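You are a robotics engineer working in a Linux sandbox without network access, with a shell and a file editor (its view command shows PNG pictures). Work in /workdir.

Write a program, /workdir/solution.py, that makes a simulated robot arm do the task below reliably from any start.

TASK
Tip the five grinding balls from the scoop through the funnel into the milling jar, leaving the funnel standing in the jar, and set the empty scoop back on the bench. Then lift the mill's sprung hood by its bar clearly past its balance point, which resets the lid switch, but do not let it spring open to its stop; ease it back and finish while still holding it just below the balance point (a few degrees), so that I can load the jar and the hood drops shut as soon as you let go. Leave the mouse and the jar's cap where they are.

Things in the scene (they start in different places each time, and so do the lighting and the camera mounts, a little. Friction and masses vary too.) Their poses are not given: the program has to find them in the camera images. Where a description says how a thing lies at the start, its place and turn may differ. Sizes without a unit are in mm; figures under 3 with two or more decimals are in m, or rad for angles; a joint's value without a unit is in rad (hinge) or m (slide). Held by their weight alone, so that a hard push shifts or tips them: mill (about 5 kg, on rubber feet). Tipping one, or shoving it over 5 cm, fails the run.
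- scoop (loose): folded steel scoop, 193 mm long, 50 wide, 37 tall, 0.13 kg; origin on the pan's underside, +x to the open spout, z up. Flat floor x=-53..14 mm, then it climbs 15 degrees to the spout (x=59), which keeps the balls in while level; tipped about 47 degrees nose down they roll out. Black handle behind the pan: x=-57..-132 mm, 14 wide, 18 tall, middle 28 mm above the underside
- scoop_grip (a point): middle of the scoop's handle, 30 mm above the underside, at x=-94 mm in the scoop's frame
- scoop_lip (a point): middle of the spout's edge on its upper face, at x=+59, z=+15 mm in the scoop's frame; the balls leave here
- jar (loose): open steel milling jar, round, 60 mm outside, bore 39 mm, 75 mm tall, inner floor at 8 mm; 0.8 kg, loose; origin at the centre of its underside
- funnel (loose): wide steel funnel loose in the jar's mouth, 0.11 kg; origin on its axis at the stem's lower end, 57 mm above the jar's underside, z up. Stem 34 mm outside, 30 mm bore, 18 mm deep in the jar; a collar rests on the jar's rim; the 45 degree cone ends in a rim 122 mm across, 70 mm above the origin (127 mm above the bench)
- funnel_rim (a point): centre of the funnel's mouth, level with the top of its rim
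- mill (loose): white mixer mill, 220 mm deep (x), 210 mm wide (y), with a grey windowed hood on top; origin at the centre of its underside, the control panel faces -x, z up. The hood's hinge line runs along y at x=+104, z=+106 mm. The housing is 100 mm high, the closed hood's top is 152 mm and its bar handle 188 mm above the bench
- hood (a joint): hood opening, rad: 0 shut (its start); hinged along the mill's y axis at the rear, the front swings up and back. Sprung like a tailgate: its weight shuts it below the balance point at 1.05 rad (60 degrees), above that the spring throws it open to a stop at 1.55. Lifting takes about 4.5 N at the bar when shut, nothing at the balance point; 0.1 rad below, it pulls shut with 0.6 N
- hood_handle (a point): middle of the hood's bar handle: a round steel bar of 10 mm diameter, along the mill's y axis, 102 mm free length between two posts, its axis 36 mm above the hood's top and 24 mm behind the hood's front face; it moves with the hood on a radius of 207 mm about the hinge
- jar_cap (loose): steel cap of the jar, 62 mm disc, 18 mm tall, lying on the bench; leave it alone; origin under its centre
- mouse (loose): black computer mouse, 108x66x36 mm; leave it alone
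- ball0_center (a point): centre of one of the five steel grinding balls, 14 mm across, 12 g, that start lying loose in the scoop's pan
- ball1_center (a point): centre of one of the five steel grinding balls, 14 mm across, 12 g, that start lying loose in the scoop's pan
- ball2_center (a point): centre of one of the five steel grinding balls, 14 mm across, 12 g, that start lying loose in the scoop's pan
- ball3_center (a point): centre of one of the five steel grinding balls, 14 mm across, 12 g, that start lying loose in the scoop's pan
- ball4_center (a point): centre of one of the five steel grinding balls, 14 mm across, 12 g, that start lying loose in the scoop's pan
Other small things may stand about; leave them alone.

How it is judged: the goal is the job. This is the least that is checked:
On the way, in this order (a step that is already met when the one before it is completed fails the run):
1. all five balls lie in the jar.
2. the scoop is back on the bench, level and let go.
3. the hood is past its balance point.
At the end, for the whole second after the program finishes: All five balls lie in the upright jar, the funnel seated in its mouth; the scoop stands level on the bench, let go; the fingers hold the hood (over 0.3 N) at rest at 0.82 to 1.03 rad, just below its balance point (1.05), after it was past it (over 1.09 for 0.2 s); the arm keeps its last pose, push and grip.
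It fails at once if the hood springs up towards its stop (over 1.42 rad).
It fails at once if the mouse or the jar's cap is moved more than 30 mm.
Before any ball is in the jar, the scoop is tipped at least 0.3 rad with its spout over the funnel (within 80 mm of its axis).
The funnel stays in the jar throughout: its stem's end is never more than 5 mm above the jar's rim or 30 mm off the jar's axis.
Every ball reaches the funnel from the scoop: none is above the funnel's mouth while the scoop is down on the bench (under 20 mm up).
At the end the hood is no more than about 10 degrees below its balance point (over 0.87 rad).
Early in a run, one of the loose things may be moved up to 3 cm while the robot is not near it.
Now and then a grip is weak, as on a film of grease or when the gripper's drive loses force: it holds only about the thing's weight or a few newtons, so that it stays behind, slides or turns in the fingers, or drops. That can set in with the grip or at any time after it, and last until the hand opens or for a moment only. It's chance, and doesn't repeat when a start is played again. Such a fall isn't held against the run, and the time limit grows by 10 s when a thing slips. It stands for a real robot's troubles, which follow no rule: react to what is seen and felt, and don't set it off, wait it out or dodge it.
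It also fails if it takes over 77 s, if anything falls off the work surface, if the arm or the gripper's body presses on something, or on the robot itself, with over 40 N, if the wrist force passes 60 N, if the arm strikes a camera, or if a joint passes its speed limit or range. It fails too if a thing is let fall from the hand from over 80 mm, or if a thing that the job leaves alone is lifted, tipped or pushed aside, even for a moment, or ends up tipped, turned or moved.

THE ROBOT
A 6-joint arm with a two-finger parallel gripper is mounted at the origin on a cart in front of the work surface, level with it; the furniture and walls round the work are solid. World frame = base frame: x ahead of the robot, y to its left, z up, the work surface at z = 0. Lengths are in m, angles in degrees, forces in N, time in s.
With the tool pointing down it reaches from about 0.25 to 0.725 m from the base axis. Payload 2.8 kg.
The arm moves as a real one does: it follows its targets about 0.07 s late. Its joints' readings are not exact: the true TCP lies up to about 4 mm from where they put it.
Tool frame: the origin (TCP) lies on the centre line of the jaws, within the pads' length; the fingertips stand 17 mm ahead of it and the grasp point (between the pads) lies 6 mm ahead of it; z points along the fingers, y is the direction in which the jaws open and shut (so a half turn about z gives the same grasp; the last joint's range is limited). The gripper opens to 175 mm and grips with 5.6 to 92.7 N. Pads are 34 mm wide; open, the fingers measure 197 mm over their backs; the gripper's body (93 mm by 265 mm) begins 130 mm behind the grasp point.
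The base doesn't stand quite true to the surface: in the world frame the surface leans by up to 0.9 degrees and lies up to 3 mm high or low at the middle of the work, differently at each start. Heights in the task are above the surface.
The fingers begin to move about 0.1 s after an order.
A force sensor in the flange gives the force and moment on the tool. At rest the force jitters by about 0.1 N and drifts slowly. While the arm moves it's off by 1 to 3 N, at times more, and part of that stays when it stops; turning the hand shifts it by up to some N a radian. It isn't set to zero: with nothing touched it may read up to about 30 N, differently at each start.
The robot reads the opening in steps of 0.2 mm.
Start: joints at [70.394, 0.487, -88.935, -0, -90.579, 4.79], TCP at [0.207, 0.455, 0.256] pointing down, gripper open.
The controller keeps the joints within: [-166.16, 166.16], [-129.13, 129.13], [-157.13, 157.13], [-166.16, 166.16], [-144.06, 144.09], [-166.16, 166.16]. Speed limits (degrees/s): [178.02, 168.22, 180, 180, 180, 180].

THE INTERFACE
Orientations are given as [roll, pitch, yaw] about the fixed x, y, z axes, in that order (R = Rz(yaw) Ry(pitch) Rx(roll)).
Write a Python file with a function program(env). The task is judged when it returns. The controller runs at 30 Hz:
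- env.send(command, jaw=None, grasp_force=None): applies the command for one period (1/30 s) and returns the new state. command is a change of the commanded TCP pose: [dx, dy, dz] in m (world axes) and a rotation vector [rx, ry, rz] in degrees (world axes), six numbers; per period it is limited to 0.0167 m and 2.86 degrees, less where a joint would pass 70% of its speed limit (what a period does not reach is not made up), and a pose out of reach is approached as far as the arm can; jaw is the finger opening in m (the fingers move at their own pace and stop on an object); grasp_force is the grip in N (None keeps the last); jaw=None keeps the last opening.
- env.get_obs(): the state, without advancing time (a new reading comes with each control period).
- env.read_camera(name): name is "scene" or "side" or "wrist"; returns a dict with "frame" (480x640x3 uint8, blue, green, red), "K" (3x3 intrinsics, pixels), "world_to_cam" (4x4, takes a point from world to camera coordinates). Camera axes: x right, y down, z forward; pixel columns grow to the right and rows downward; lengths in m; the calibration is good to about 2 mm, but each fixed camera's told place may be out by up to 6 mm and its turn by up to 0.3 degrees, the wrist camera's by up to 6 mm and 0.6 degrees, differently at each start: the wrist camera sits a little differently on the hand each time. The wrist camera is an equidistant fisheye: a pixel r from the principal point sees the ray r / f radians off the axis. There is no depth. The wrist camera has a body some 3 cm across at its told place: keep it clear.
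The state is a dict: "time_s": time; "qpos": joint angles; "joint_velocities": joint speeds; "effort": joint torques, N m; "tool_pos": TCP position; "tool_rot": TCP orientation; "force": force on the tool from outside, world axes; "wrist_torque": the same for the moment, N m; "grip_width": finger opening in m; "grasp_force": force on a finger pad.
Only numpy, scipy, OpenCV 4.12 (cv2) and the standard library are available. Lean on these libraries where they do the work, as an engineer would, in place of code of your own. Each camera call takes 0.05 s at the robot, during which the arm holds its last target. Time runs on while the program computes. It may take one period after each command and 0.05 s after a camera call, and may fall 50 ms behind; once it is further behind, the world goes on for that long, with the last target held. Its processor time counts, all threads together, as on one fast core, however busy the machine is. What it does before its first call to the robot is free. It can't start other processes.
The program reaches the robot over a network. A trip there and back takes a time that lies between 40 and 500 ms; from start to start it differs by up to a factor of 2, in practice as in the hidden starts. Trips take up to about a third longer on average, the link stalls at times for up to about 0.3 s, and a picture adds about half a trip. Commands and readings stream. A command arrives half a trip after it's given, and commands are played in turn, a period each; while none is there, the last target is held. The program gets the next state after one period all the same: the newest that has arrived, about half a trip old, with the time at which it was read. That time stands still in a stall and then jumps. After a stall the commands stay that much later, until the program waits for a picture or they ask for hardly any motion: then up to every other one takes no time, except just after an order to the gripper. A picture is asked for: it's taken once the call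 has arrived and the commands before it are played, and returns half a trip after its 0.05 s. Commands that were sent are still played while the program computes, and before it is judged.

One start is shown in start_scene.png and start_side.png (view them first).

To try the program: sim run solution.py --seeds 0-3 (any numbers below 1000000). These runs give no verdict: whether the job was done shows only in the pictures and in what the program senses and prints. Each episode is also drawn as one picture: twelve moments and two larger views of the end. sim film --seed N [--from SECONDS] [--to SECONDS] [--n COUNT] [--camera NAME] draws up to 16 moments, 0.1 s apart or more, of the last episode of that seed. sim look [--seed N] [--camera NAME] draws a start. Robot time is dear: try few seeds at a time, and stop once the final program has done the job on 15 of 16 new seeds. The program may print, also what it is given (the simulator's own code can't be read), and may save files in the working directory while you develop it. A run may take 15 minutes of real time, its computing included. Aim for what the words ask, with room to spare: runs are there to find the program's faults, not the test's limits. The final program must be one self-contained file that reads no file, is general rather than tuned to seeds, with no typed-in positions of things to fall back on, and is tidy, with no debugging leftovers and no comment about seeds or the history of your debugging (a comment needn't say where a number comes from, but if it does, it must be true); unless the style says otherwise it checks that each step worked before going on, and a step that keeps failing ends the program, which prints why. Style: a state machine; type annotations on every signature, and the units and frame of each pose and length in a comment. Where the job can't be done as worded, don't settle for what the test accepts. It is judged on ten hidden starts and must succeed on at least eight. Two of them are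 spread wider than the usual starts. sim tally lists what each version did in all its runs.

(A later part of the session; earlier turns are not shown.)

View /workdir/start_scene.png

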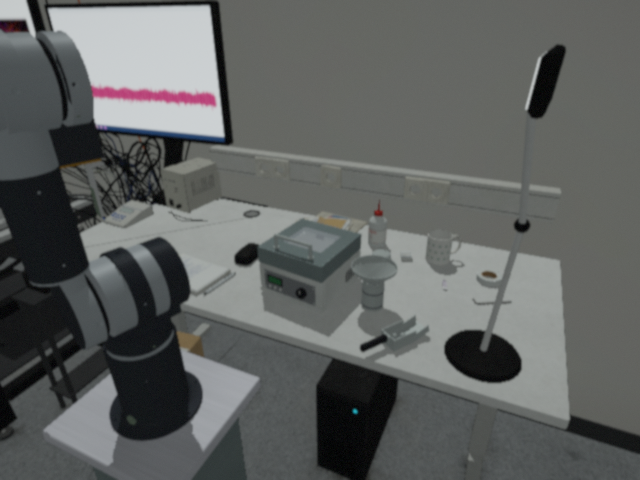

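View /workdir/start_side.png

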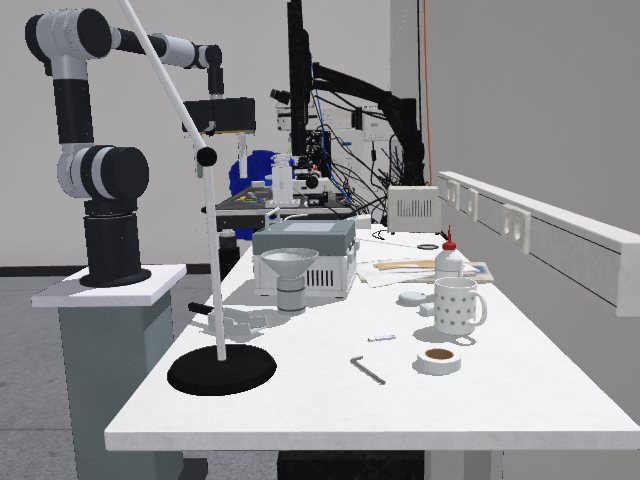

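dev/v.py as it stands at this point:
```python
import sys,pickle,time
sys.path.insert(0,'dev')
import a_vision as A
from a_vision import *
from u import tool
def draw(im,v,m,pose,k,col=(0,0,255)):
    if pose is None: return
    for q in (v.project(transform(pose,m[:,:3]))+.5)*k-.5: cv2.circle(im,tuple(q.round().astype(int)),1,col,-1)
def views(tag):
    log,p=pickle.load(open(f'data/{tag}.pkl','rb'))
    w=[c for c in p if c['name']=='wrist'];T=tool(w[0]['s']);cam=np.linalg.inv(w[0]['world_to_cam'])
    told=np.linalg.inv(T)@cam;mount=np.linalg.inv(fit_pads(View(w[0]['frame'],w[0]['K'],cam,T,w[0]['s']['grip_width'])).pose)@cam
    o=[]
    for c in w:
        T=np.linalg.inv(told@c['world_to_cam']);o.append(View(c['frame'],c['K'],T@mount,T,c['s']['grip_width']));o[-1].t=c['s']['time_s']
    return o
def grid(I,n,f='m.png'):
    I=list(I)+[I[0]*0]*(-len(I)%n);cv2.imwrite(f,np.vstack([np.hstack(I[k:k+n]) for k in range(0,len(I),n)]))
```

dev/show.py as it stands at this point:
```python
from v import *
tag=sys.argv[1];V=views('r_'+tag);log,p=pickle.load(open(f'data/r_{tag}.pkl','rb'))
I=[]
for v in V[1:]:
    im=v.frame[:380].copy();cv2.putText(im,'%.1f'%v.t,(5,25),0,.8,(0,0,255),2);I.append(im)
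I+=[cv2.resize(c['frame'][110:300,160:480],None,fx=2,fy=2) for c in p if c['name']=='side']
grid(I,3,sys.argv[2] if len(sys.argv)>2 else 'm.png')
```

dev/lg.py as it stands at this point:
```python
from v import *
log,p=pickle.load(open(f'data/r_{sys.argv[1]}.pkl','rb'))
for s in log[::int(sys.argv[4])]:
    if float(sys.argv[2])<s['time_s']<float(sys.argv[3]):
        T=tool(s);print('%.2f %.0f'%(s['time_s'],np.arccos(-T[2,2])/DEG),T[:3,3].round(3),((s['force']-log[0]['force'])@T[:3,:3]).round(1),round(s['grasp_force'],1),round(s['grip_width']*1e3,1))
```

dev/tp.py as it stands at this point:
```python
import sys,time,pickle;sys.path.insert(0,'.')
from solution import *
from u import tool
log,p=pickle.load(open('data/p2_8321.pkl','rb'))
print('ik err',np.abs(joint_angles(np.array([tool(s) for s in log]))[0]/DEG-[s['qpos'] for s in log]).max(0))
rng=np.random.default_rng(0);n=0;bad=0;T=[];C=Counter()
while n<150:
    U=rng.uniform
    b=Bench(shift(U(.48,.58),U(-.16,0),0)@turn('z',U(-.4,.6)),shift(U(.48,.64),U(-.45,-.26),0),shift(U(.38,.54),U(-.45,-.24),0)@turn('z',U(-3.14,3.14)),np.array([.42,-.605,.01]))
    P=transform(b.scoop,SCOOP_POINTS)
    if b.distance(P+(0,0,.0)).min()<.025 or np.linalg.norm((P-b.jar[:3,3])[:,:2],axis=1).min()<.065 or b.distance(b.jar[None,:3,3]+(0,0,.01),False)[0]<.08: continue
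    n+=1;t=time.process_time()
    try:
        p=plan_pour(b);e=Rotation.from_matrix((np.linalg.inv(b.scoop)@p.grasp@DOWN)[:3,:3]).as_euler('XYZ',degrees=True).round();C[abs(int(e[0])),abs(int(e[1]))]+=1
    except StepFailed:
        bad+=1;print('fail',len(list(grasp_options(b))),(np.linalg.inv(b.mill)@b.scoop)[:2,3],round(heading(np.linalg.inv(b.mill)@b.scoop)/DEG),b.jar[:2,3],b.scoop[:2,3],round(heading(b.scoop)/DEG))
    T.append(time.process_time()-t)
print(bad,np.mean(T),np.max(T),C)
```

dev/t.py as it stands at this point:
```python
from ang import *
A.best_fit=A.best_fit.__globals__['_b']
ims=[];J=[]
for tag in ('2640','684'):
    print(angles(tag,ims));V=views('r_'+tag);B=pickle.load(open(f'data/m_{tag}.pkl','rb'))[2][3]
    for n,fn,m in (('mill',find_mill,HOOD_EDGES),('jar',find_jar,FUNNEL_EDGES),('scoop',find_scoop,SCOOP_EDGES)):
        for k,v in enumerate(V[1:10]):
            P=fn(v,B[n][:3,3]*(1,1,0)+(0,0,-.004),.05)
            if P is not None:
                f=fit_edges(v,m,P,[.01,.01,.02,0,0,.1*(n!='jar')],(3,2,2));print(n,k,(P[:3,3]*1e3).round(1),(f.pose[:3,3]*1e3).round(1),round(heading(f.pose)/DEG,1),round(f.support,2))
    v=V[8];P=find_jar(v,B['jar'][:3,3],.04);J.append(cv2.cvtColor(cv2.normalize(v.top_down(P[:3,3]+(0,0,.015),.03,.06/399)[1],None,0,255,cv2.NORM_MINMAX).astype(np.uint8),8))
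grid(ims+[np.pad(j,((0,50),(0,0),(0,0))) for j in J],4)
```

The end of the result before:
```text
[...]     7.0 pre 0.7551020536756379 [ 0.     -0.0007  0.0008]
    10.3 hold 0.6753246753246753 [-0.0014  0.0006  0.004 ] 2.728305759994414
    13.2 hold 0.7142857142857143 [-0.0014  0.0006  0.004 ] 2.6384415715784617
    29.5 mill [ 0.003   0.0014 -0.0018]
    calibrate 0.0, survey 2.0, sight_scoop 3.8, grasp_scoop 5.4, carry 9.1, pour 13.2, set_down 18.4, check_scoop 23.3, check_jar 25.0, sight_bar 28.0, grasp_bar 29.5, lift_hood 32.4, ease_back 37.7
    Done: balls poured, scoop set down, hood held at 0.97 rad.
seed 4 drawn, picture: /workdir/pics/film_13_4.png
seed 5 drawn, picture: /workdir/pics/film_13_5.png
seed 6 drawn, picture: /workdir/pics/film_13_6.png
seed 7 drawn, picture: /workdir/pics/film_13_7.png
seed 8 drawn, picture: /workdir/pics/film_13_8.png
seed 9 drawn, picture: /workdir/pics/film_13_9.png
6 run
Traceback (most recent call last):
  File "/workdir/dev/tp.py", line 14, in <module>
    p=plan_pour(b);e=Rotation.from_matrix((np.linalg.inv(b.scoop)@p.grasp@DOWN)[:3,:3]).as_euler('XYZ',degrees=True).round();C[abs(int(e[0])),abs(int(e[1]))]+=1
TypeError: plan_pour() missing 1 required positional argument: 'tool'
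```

```bash
cd /workdir; sed -i 's/plan_pour(b)/plan_pour(b,RIGHT_LOOKOUT)/' dev/tp.py; cat > dev/t.py <<'E'
from v import *
log,p=pickle.load(open('data/r_9186.pkl','rb'))
f=np.linalg.norm([s['force']-log[0]['force'] for s in log],axis=1);k=f.argmax()
for s in log[k-14:k+20]: print('%.2f'%s['time_s'],s['tool_pos'].round(4),(s['force']-log[0]['force']).round(1),round(s['grasp_force'],1),round(s['grip_width']*1e3,1))
log,p=pickle.load(open('data/r_9230.pkl','rb'))
for s in log[-12::2]: print('%.2f'%s['time_s'],s['tool_pos'].round(4),s['qpos'].round(2),s['effort'].round(1))
def bf(f,n,r): print([(x.pose[:3,3].round(3),round(heading(x.pose)/DEG),round(x.support,2)) for x in f]);return f[0].pose
A.best_fit=bf;I=[]
for v in views('r_20706')[1:3]:
    P=find_mill(v,np.r_[v.camera[:2,3],0],.27);im=cv2.resize(v.frame,None,fx=1.5,fy=1.5);draw(im,v,HOOD_EDGES,P,1.5);I.append(im)
grid(I,2)
E
python3 dev/t.py
```

View /workdir/m.png

View /workdir/pics/film_13_6.png

```text
22.68 [ 0.4412 -0.379   0.0222] [-2.8 -2.4 -2.2] 40.0 49.9
22.72 [ 0.4412 -0.379   0.0215] [-3.1 -2.7 -2.6] 40.0 49.9
22.75 [ 0.4411 -0.379   0.021 ] [-2.7 -2.3 -1.2] 40.0 49.9
22.78 [ 0.4411 -0.379   0.0207] [-4.5 -0.6  5.1] 40.0 49.9
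22.82 [ 0.4412 -0.379   0.0207] [-3.9 -1.1  6.9] 40.0 49.9
22.85 [ 0.4412 -0.379   0.0207] [-4.7 -0.4  7.5] 40.0 49.9
22.88 [ 0.4412 -0.379   0.0207] [-3.8 -0.7  7.1] 40.0 49.9
22.92 [ 0.4412 -0.3791  0.0207] [-4.7 -0.6  6.8] 40.0 49.9
22.95 [ 0.4413 -0.3791  0.0207] [-3.8 -1.   1.5] 0.0 50.2
22.98 [ 0.4414 -0.379   0.0206] [-2.1  0.3  0.9] 0.6 54.0
23.02 [ 0.4415 -0.3789  0.0206] [-2.8  3.4  5.4] 3.1 60.1
23.05 [ 0.4418 -0.3785  0.0206] [-1.9  9.5 15.4] 7.6 66.0
23.08 [ 0.4421 -0.3774  0.0206] [-1.  20.  32.9] 16.0 68.9
23.12 [ 0.4422 -0.3768  0.0207] [-0.1 23.5 42.9] 21.8 70.3
23.15 [ 0.4423 -0.3765  0.0207] [ 0.4 24.8 44.3] 22.2 71.1
23.18 [ 0.4423 -0.3763  0.0207] [ 1.1 24.7 42.4] 21.5 71.4
23.22 [ 0.4424 -0.3763  0.0207] [ 1.2 25.4 43.4] 22.0 71.6
23.25 [ 0.4424 -0.3762  0.0207] [ 1.  25.6 43.4] 22.0 71.6
23.28 [ 0.4424 -0.3762  0.0207] [ 1.3 25.5 43.6] 21.9 71.6
23.32 [ 0.4424 -0.3762  0.0207] [ 1.  25.6 43.1] 21.9 71.7
23.35 [ 0.4424 -0.3762  0.0207] [ 1.2 25.4 43.4] 21.9 71.7
23.38 [ 0.4424 -0.3762  0.0208] [ 1.5 25.7 43.3] 22.0 71.7
23.42 [ 0.4424 -0.3762  0.0208] [ 1.2 25.6 43.3] 22.0 71.7
23.45 [ 0.4424 -0.3762  0.0208] [ 1.2 25.3 43.3] 21.8 71.7
23.48 [ 0.4424 -0.3762  0.0208] [ 1.9 23.9 37.5] 19.0 71.7
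23.52 [ 0.4424 -0.3762  0.0208] [ 3.5 20.8 26.3] 13.5 71.7
23.55 [ 0.4423 -0.3764  0.0209] [-0.2  5.7  7.1] 3.7 71.7
23.58 [ 0.4419 -0.377   0.0213] [-2.2 -2.8 -1.3] 0.0 71.9
23.62 [ 0.4411 -0.377   0.0226] [-2.4 -2.4 -3.7] 0.0 71.9
23.65 [ 0.4401 -0.3765  0.0254] [-3.  -2.3 -3.5] 0.0 72.0
23.68 [ 0.4394 -0.3761  0.0302] [-2.9 -0.4 -4. ] 0.0 72.0
23.72 [ 0.4392 -0.3761  0.0367] [-3.4 -1.1 -3.1] 0.0 72.0
23.75 [ 0.4394 -0.3762  0.0448] [-3.9 -0.2 -3.4] 0.0 72.0
23.78 [ 0.4398 -0.3765  0.0541] [-2.5 -1.2 -3.9] 0.0 72.0
35.02 [0.6029 0.0133 0.3023] [  6.8   -6.47 -93.77  -2.57 -70.83  96.31] [-4.9 -9.8 34.2  1.7  1.4 -0.3]
35.09 [0.6068 0.0134 0.3035] [  6.76  -5.83 -93.05  -2.55 -70.9   96.25] [ -4.9 -10.1  34.1   1.7   1.3  -0.4]
35.16 [0.6107 0.0134 0.3044] [  6.71  -5.19 -92.34  -2.52 -70.97  96.2 ] [ -4.8 -10.9  34.3   1.8   1.3  -0.3]
35.23 [0.6146 0.0135 0.3054] [  6.65  -4.55 -91.62  -2.5  -71.04  96.14] [ -4.8 -11.1  34.    1.8   1.2  -0.3]
35.28 [0.618  0.0136 0.3061] [  6.61  -3.99 -91.    -2.48 -71.09  96.09] [ -4.7 -12.   34.4   1.8   1.2  -0.3]
35.36 [0.6224 0.0136 0.3071] [  6.56  -3.26 -90.2   -2.46 -71.16  96.03] [ -4.5 -12.4  34.2   2.    1.1  -0.3]
[(array([ 0.393, -0.154, -0.002]), 1, 0.27)]
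[(array([ 0.48 , -0.601,  0.005]), 1, 0.28)]
```

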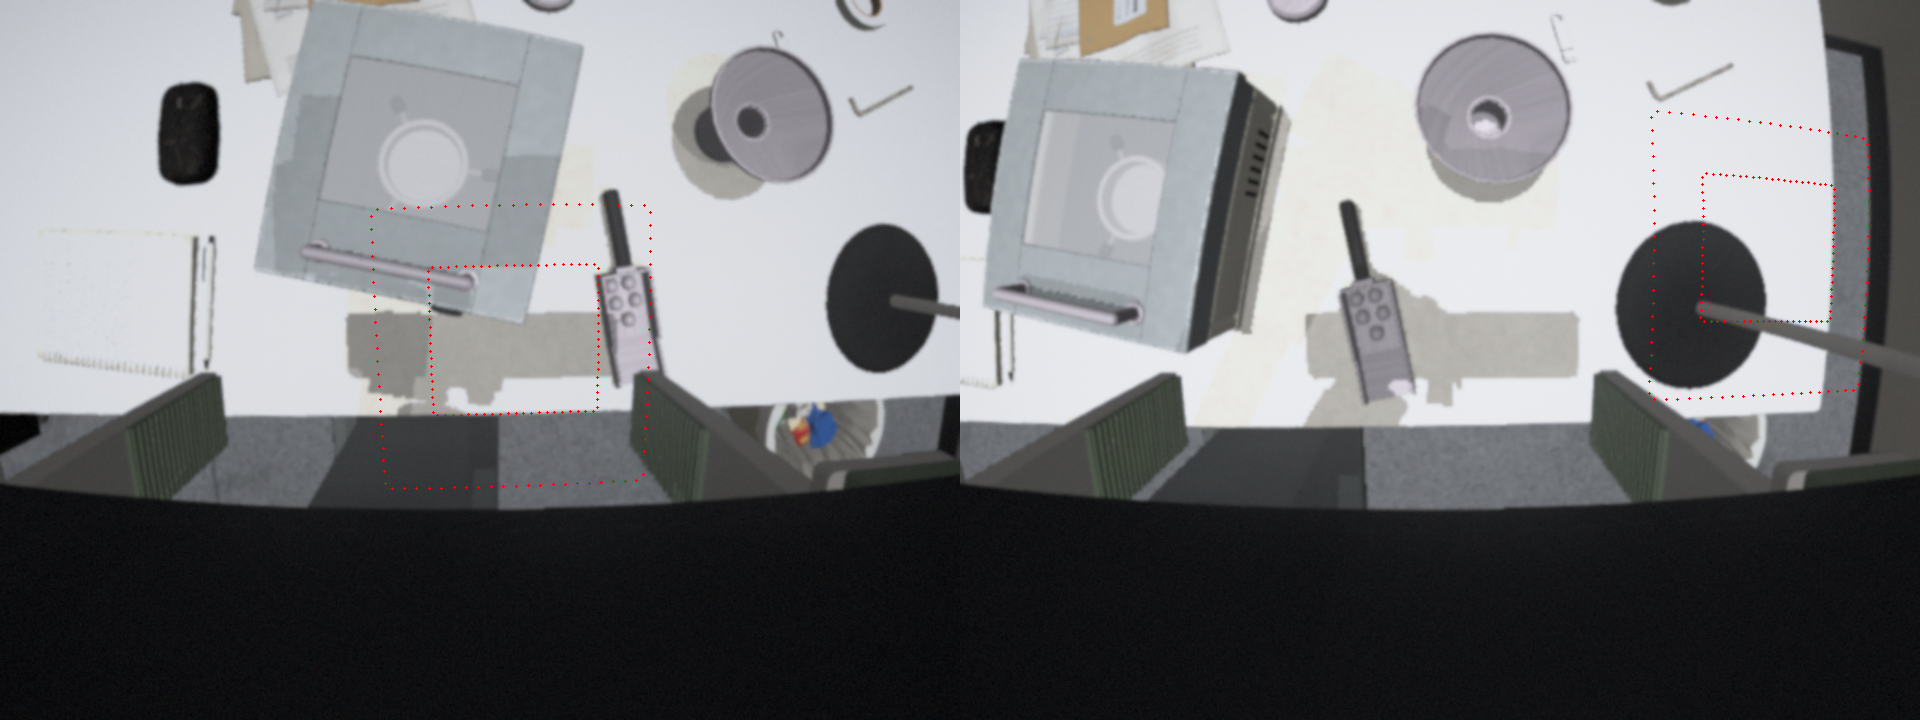

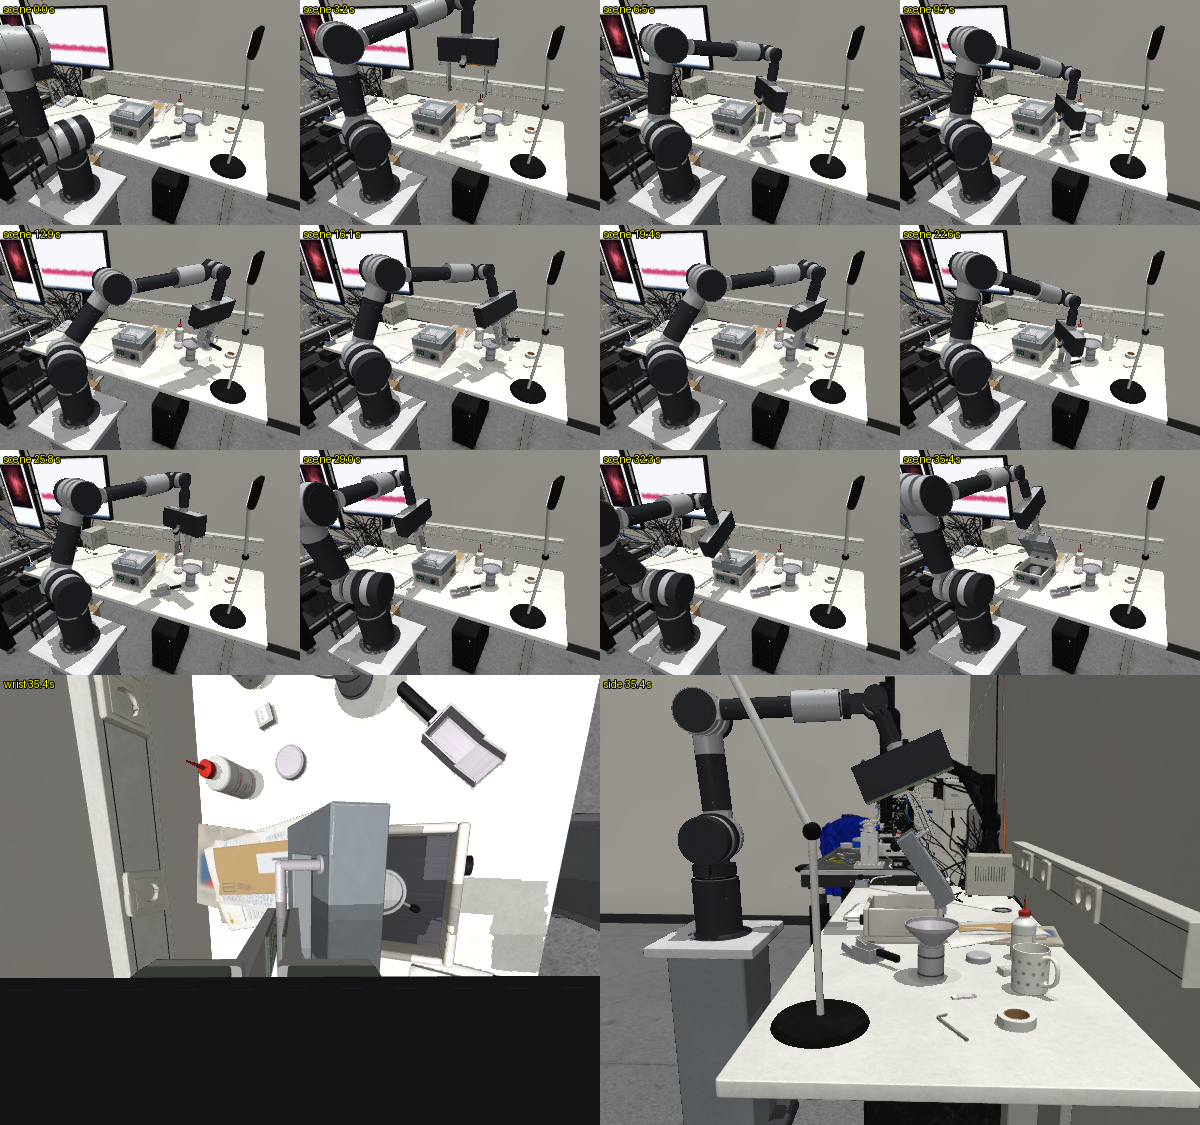

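```bash
cd /workdir; python3 dev/show.py 9186; sim film --seed 9 --from 13.5 --to 23.5 --n 16 --camera side
```

View /workdir/m.png

```text
picture: /workdir/pics/part_2_9.png
```

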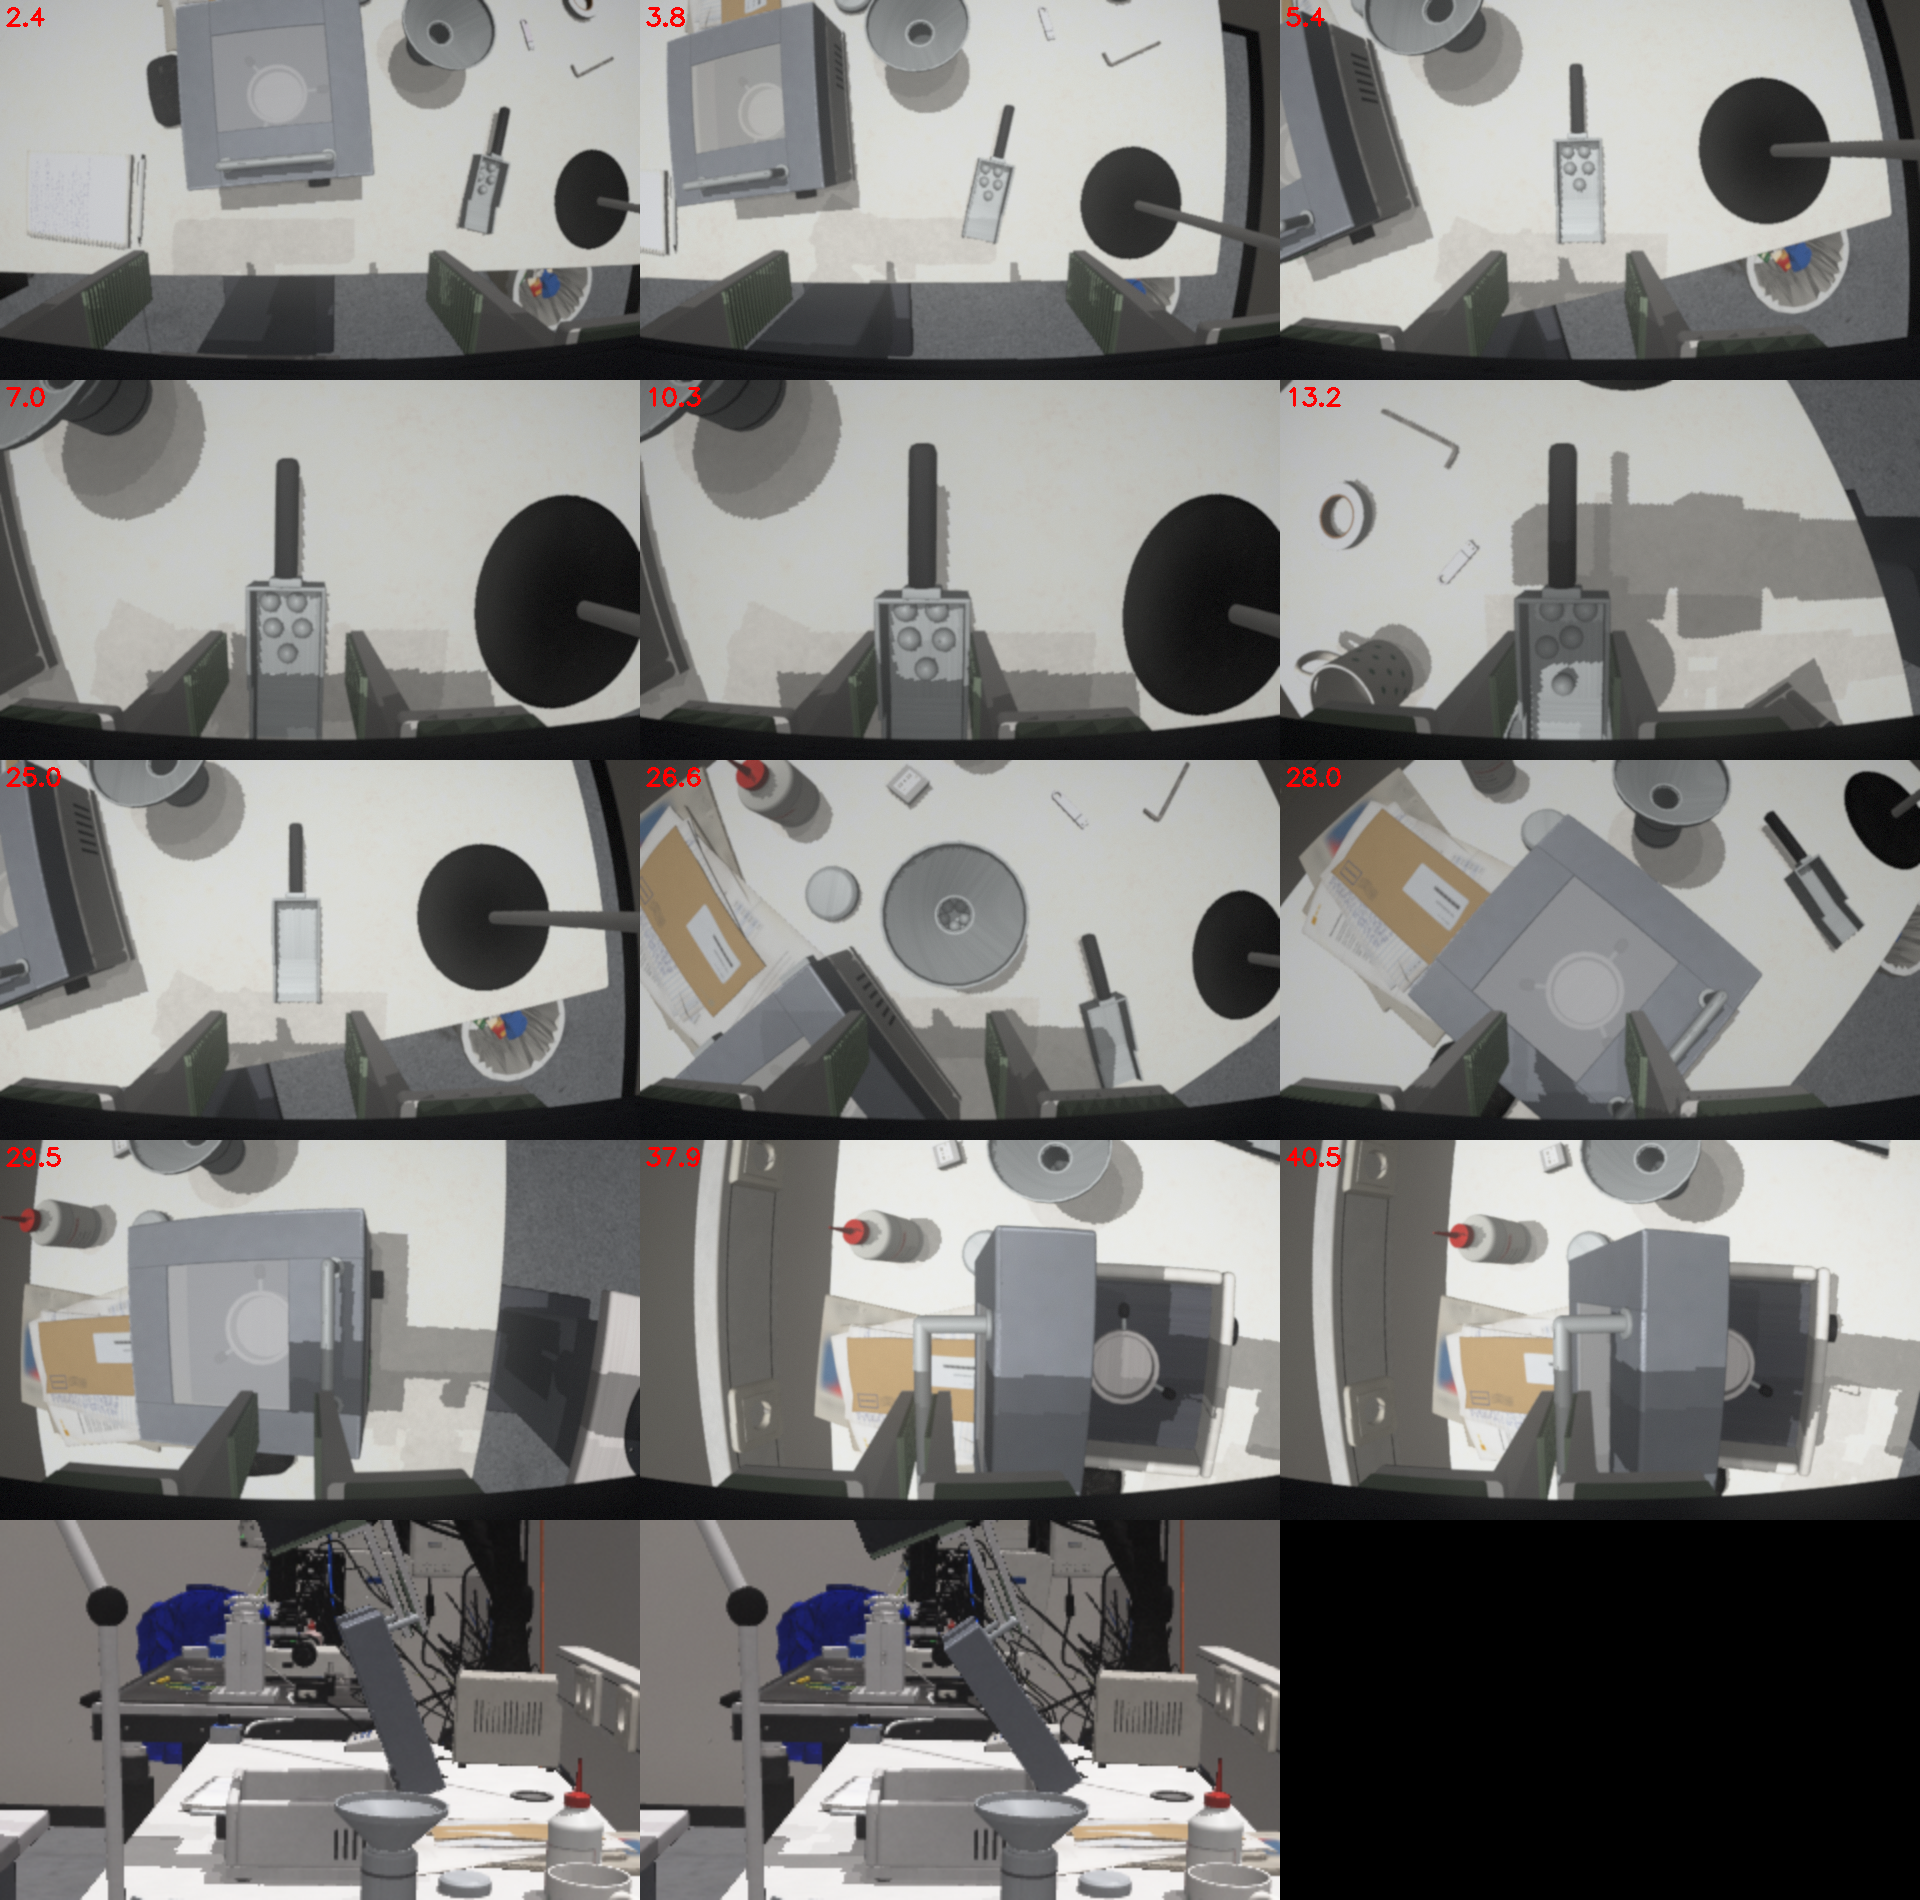

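```bash
cd /workdir; python3 dev/lg.py 9186 8.3 9.6 3; cat > dev/ba.py <<'E'
from v import *
import copy
tags=sys.argv[1:]
def hood(g): 
    r=lambda x0,x1,h,n: np.vstack([polyline([a,b],np.linalg.norm(np.subtract(a,b))/n) for a,b in zip(*(lambda c:(c,c[1:]+c[:1]))([(x0,-h,.152),(x1,-h,.152),(x1,h,.152),(x0,h,.152)]))])
    return np.vstack([r(-g[0],g[0],g[1],20),r(g[2],g[3],g[4],16)])
def fun(g): return np.vstack([circle(g[5],RIM_Z,60),circle(g[6],g[7],20)])
g0=np.array([.11,.105,-.049,.065,.064,.0602,.0155,.077])
for tag in tags:
    V=views('r_'+tag)[1:-2];B=pickle.load(open(f'data/m_{tag}.pkl','rb'))[2][3];obs=[]
    for j,(n,mf) in enumerate((('mill',hood),('jar',fun),('scoop',lambda g:SCOOP_EDGES))):
        for k,v in enumerate(V):
            if n=='scoop' and k>3: continue
            m=mf(g0);f=fit_edges(v,m,B[n],[.004,.004,.004,0,0,.03*(n!='jar')],(6,3,2))
            if f.support>.55: obs.append((j,n,mf,v,nearest_edges(v,v.grey,v.clear,m,f.pose,2)))
    def res(x):
        g=g0+x[:8];r=[x[:8]/.003,x[20:23]/.006,x[23:25]/.01];M={}
        for j,n,mf,v,e in obs:
            if n not in M: M[n]=mf(g)[:,:3]
            P=shift(*(B[n][:3,3]+x[8+4*j:11+4*j]))@from_vector(np.r_[0,0,0,x[23:25],0])@turn('z',heading(B[n])+x[11+4*j])
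            D=v.tool@shift(0,0,-.02)@from_vector(np.r_[0,0,0,x[20:23]])@shift(0,0,.02)@np.linalg.inv(v.tool)
            r.append(((v.project(transform(D@P,M[n]))-e[0])*e[1]).sum(1)*e[2])
        return np.concatenate(r)
    s=least_squares(res,np.zeros(25),loss='soft_l1',f_scale=.7,x_scale=1e-3,max_nfev=15);x=s.x
    print(tag,len(obs),((g0+x[:8])*1e3).round(1),'z was %.1f'%(B['mill'][2,3]*1e3),[round(float(B[n][2,3]+x[10+4*j])*1e3,1) for j,n in enumerate(('mill','jar','scoop'))],(x[20:]/DEG).round(2),np.median(np.abs(s.fun[s.fun!=0])).round(2))
E
OMP_NUM_THREADS=1 python3 dev/ba.py 2640 684 4056 9230 4930 353 9186
```

```text
8.32 0 [ 0.441 -0.379  0.031] [-2.5  2.9 -0.3] 0.0 72.0
8.42 0 [ 0.441 -0.379  0.026] [-2.6  2.3  1. ] 0.0 72.0
8.52 0 [ 0.441 -0.379  0.023] [-2.8  2.7 -0.3] 0.0 72.0
8.62 0 [ 0.441 -0.379  0.021] [-2.7  1.9  0.5] 0.0 72.0
8.72 0 [ 0.441 -0.379  0.021] [-4.   0.3 -8.8] 4.5 72.0
8.82 0 [ 0.442 -0.379  0.021] [-2.8  5.6 -4.4] 2.2 68.0
8.92 0 [ 0.442 -0.379  0.021] [-2.7  3.  -2.8] 8.7 50.2
9.02 0 [ 0.442 -0.379  0.021] [-2.7  3.2 -2.2] 8.6 50.2
9.12 0 [ 0.442 -0.379  0.021] [-2.6  4.3 -1.6] 38.9 49.9
9.22 0 [ 0.442 -0.379  0.021] [-2.7  4.1 -1.9] 40.1 49.9
9.32 0 [ 0.442 -0.379  0.021] [-2.4  3.6 -2.1] 40.1 49.9
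9.42 0 [ 0.441 -0.379  0.021] [-1.   3.4  0.2] 40.1 49.9
9.52 0 [ 0.439 -0.377  0.023] [-3.4  2.6  3.9] 39.8 49.9
2640 12 [109.9 105.9 -47.4  65.1  63.8  59.8  15.   76.8] z was -3.5 [-3.8, -1.2, -0.4] [ 0.3   0.03 -0.75 -0.84 -0.35] 0.41
684 13 [109.1 104.8 -47.   64.2  63.4  62.6  15.8  76.7] z was -4.6 [-0.8, -3.0, -10.8] [-0.25 -0.25 -0.85  0.41 -0.92] 0.46
4056 10 [109.4 105.6 -47.8  64.1  63.4  61.5  15.4  78.9] z was -5.1 [-4.2, -7.2, -5.9] [ 0.23  0.11 -0.51  0.06  0.39] 0.38
9230 8 [110.9 105.3 -47.1  65.3  62.6  60.   15.3  78.4] z was -2.5 [-4.8, -6.9, -6.7] [-0.18  0.05 -0.58 -0.21  0.16] 0.46
4930 13 [109.9 105.8 -47.4  64.8  63.6  59.5  14.8  76.3] z was -4.4 [-2.7, -1.5, -6.2] [ 0.01 -0.5  -0.63 -0.14 -1.3 ] 0.58
353 16 [109.9 105.1 -47.   65.1  63.4  62.2  15.9  76.6] z was -9.2 [-3.1, -3.2, -7.2] [-0.14 -0.27 -0.5  -0.04 -0.42] 0.57
9186 13 [108.5 105.3 -46.6  64.3  63.3  59.5  15.   80.4] z was -8.2 [-2.7, -3.0, -4.3] [-0.06 -0.1  -0.58 -0.54 -0.21] 0.37
```

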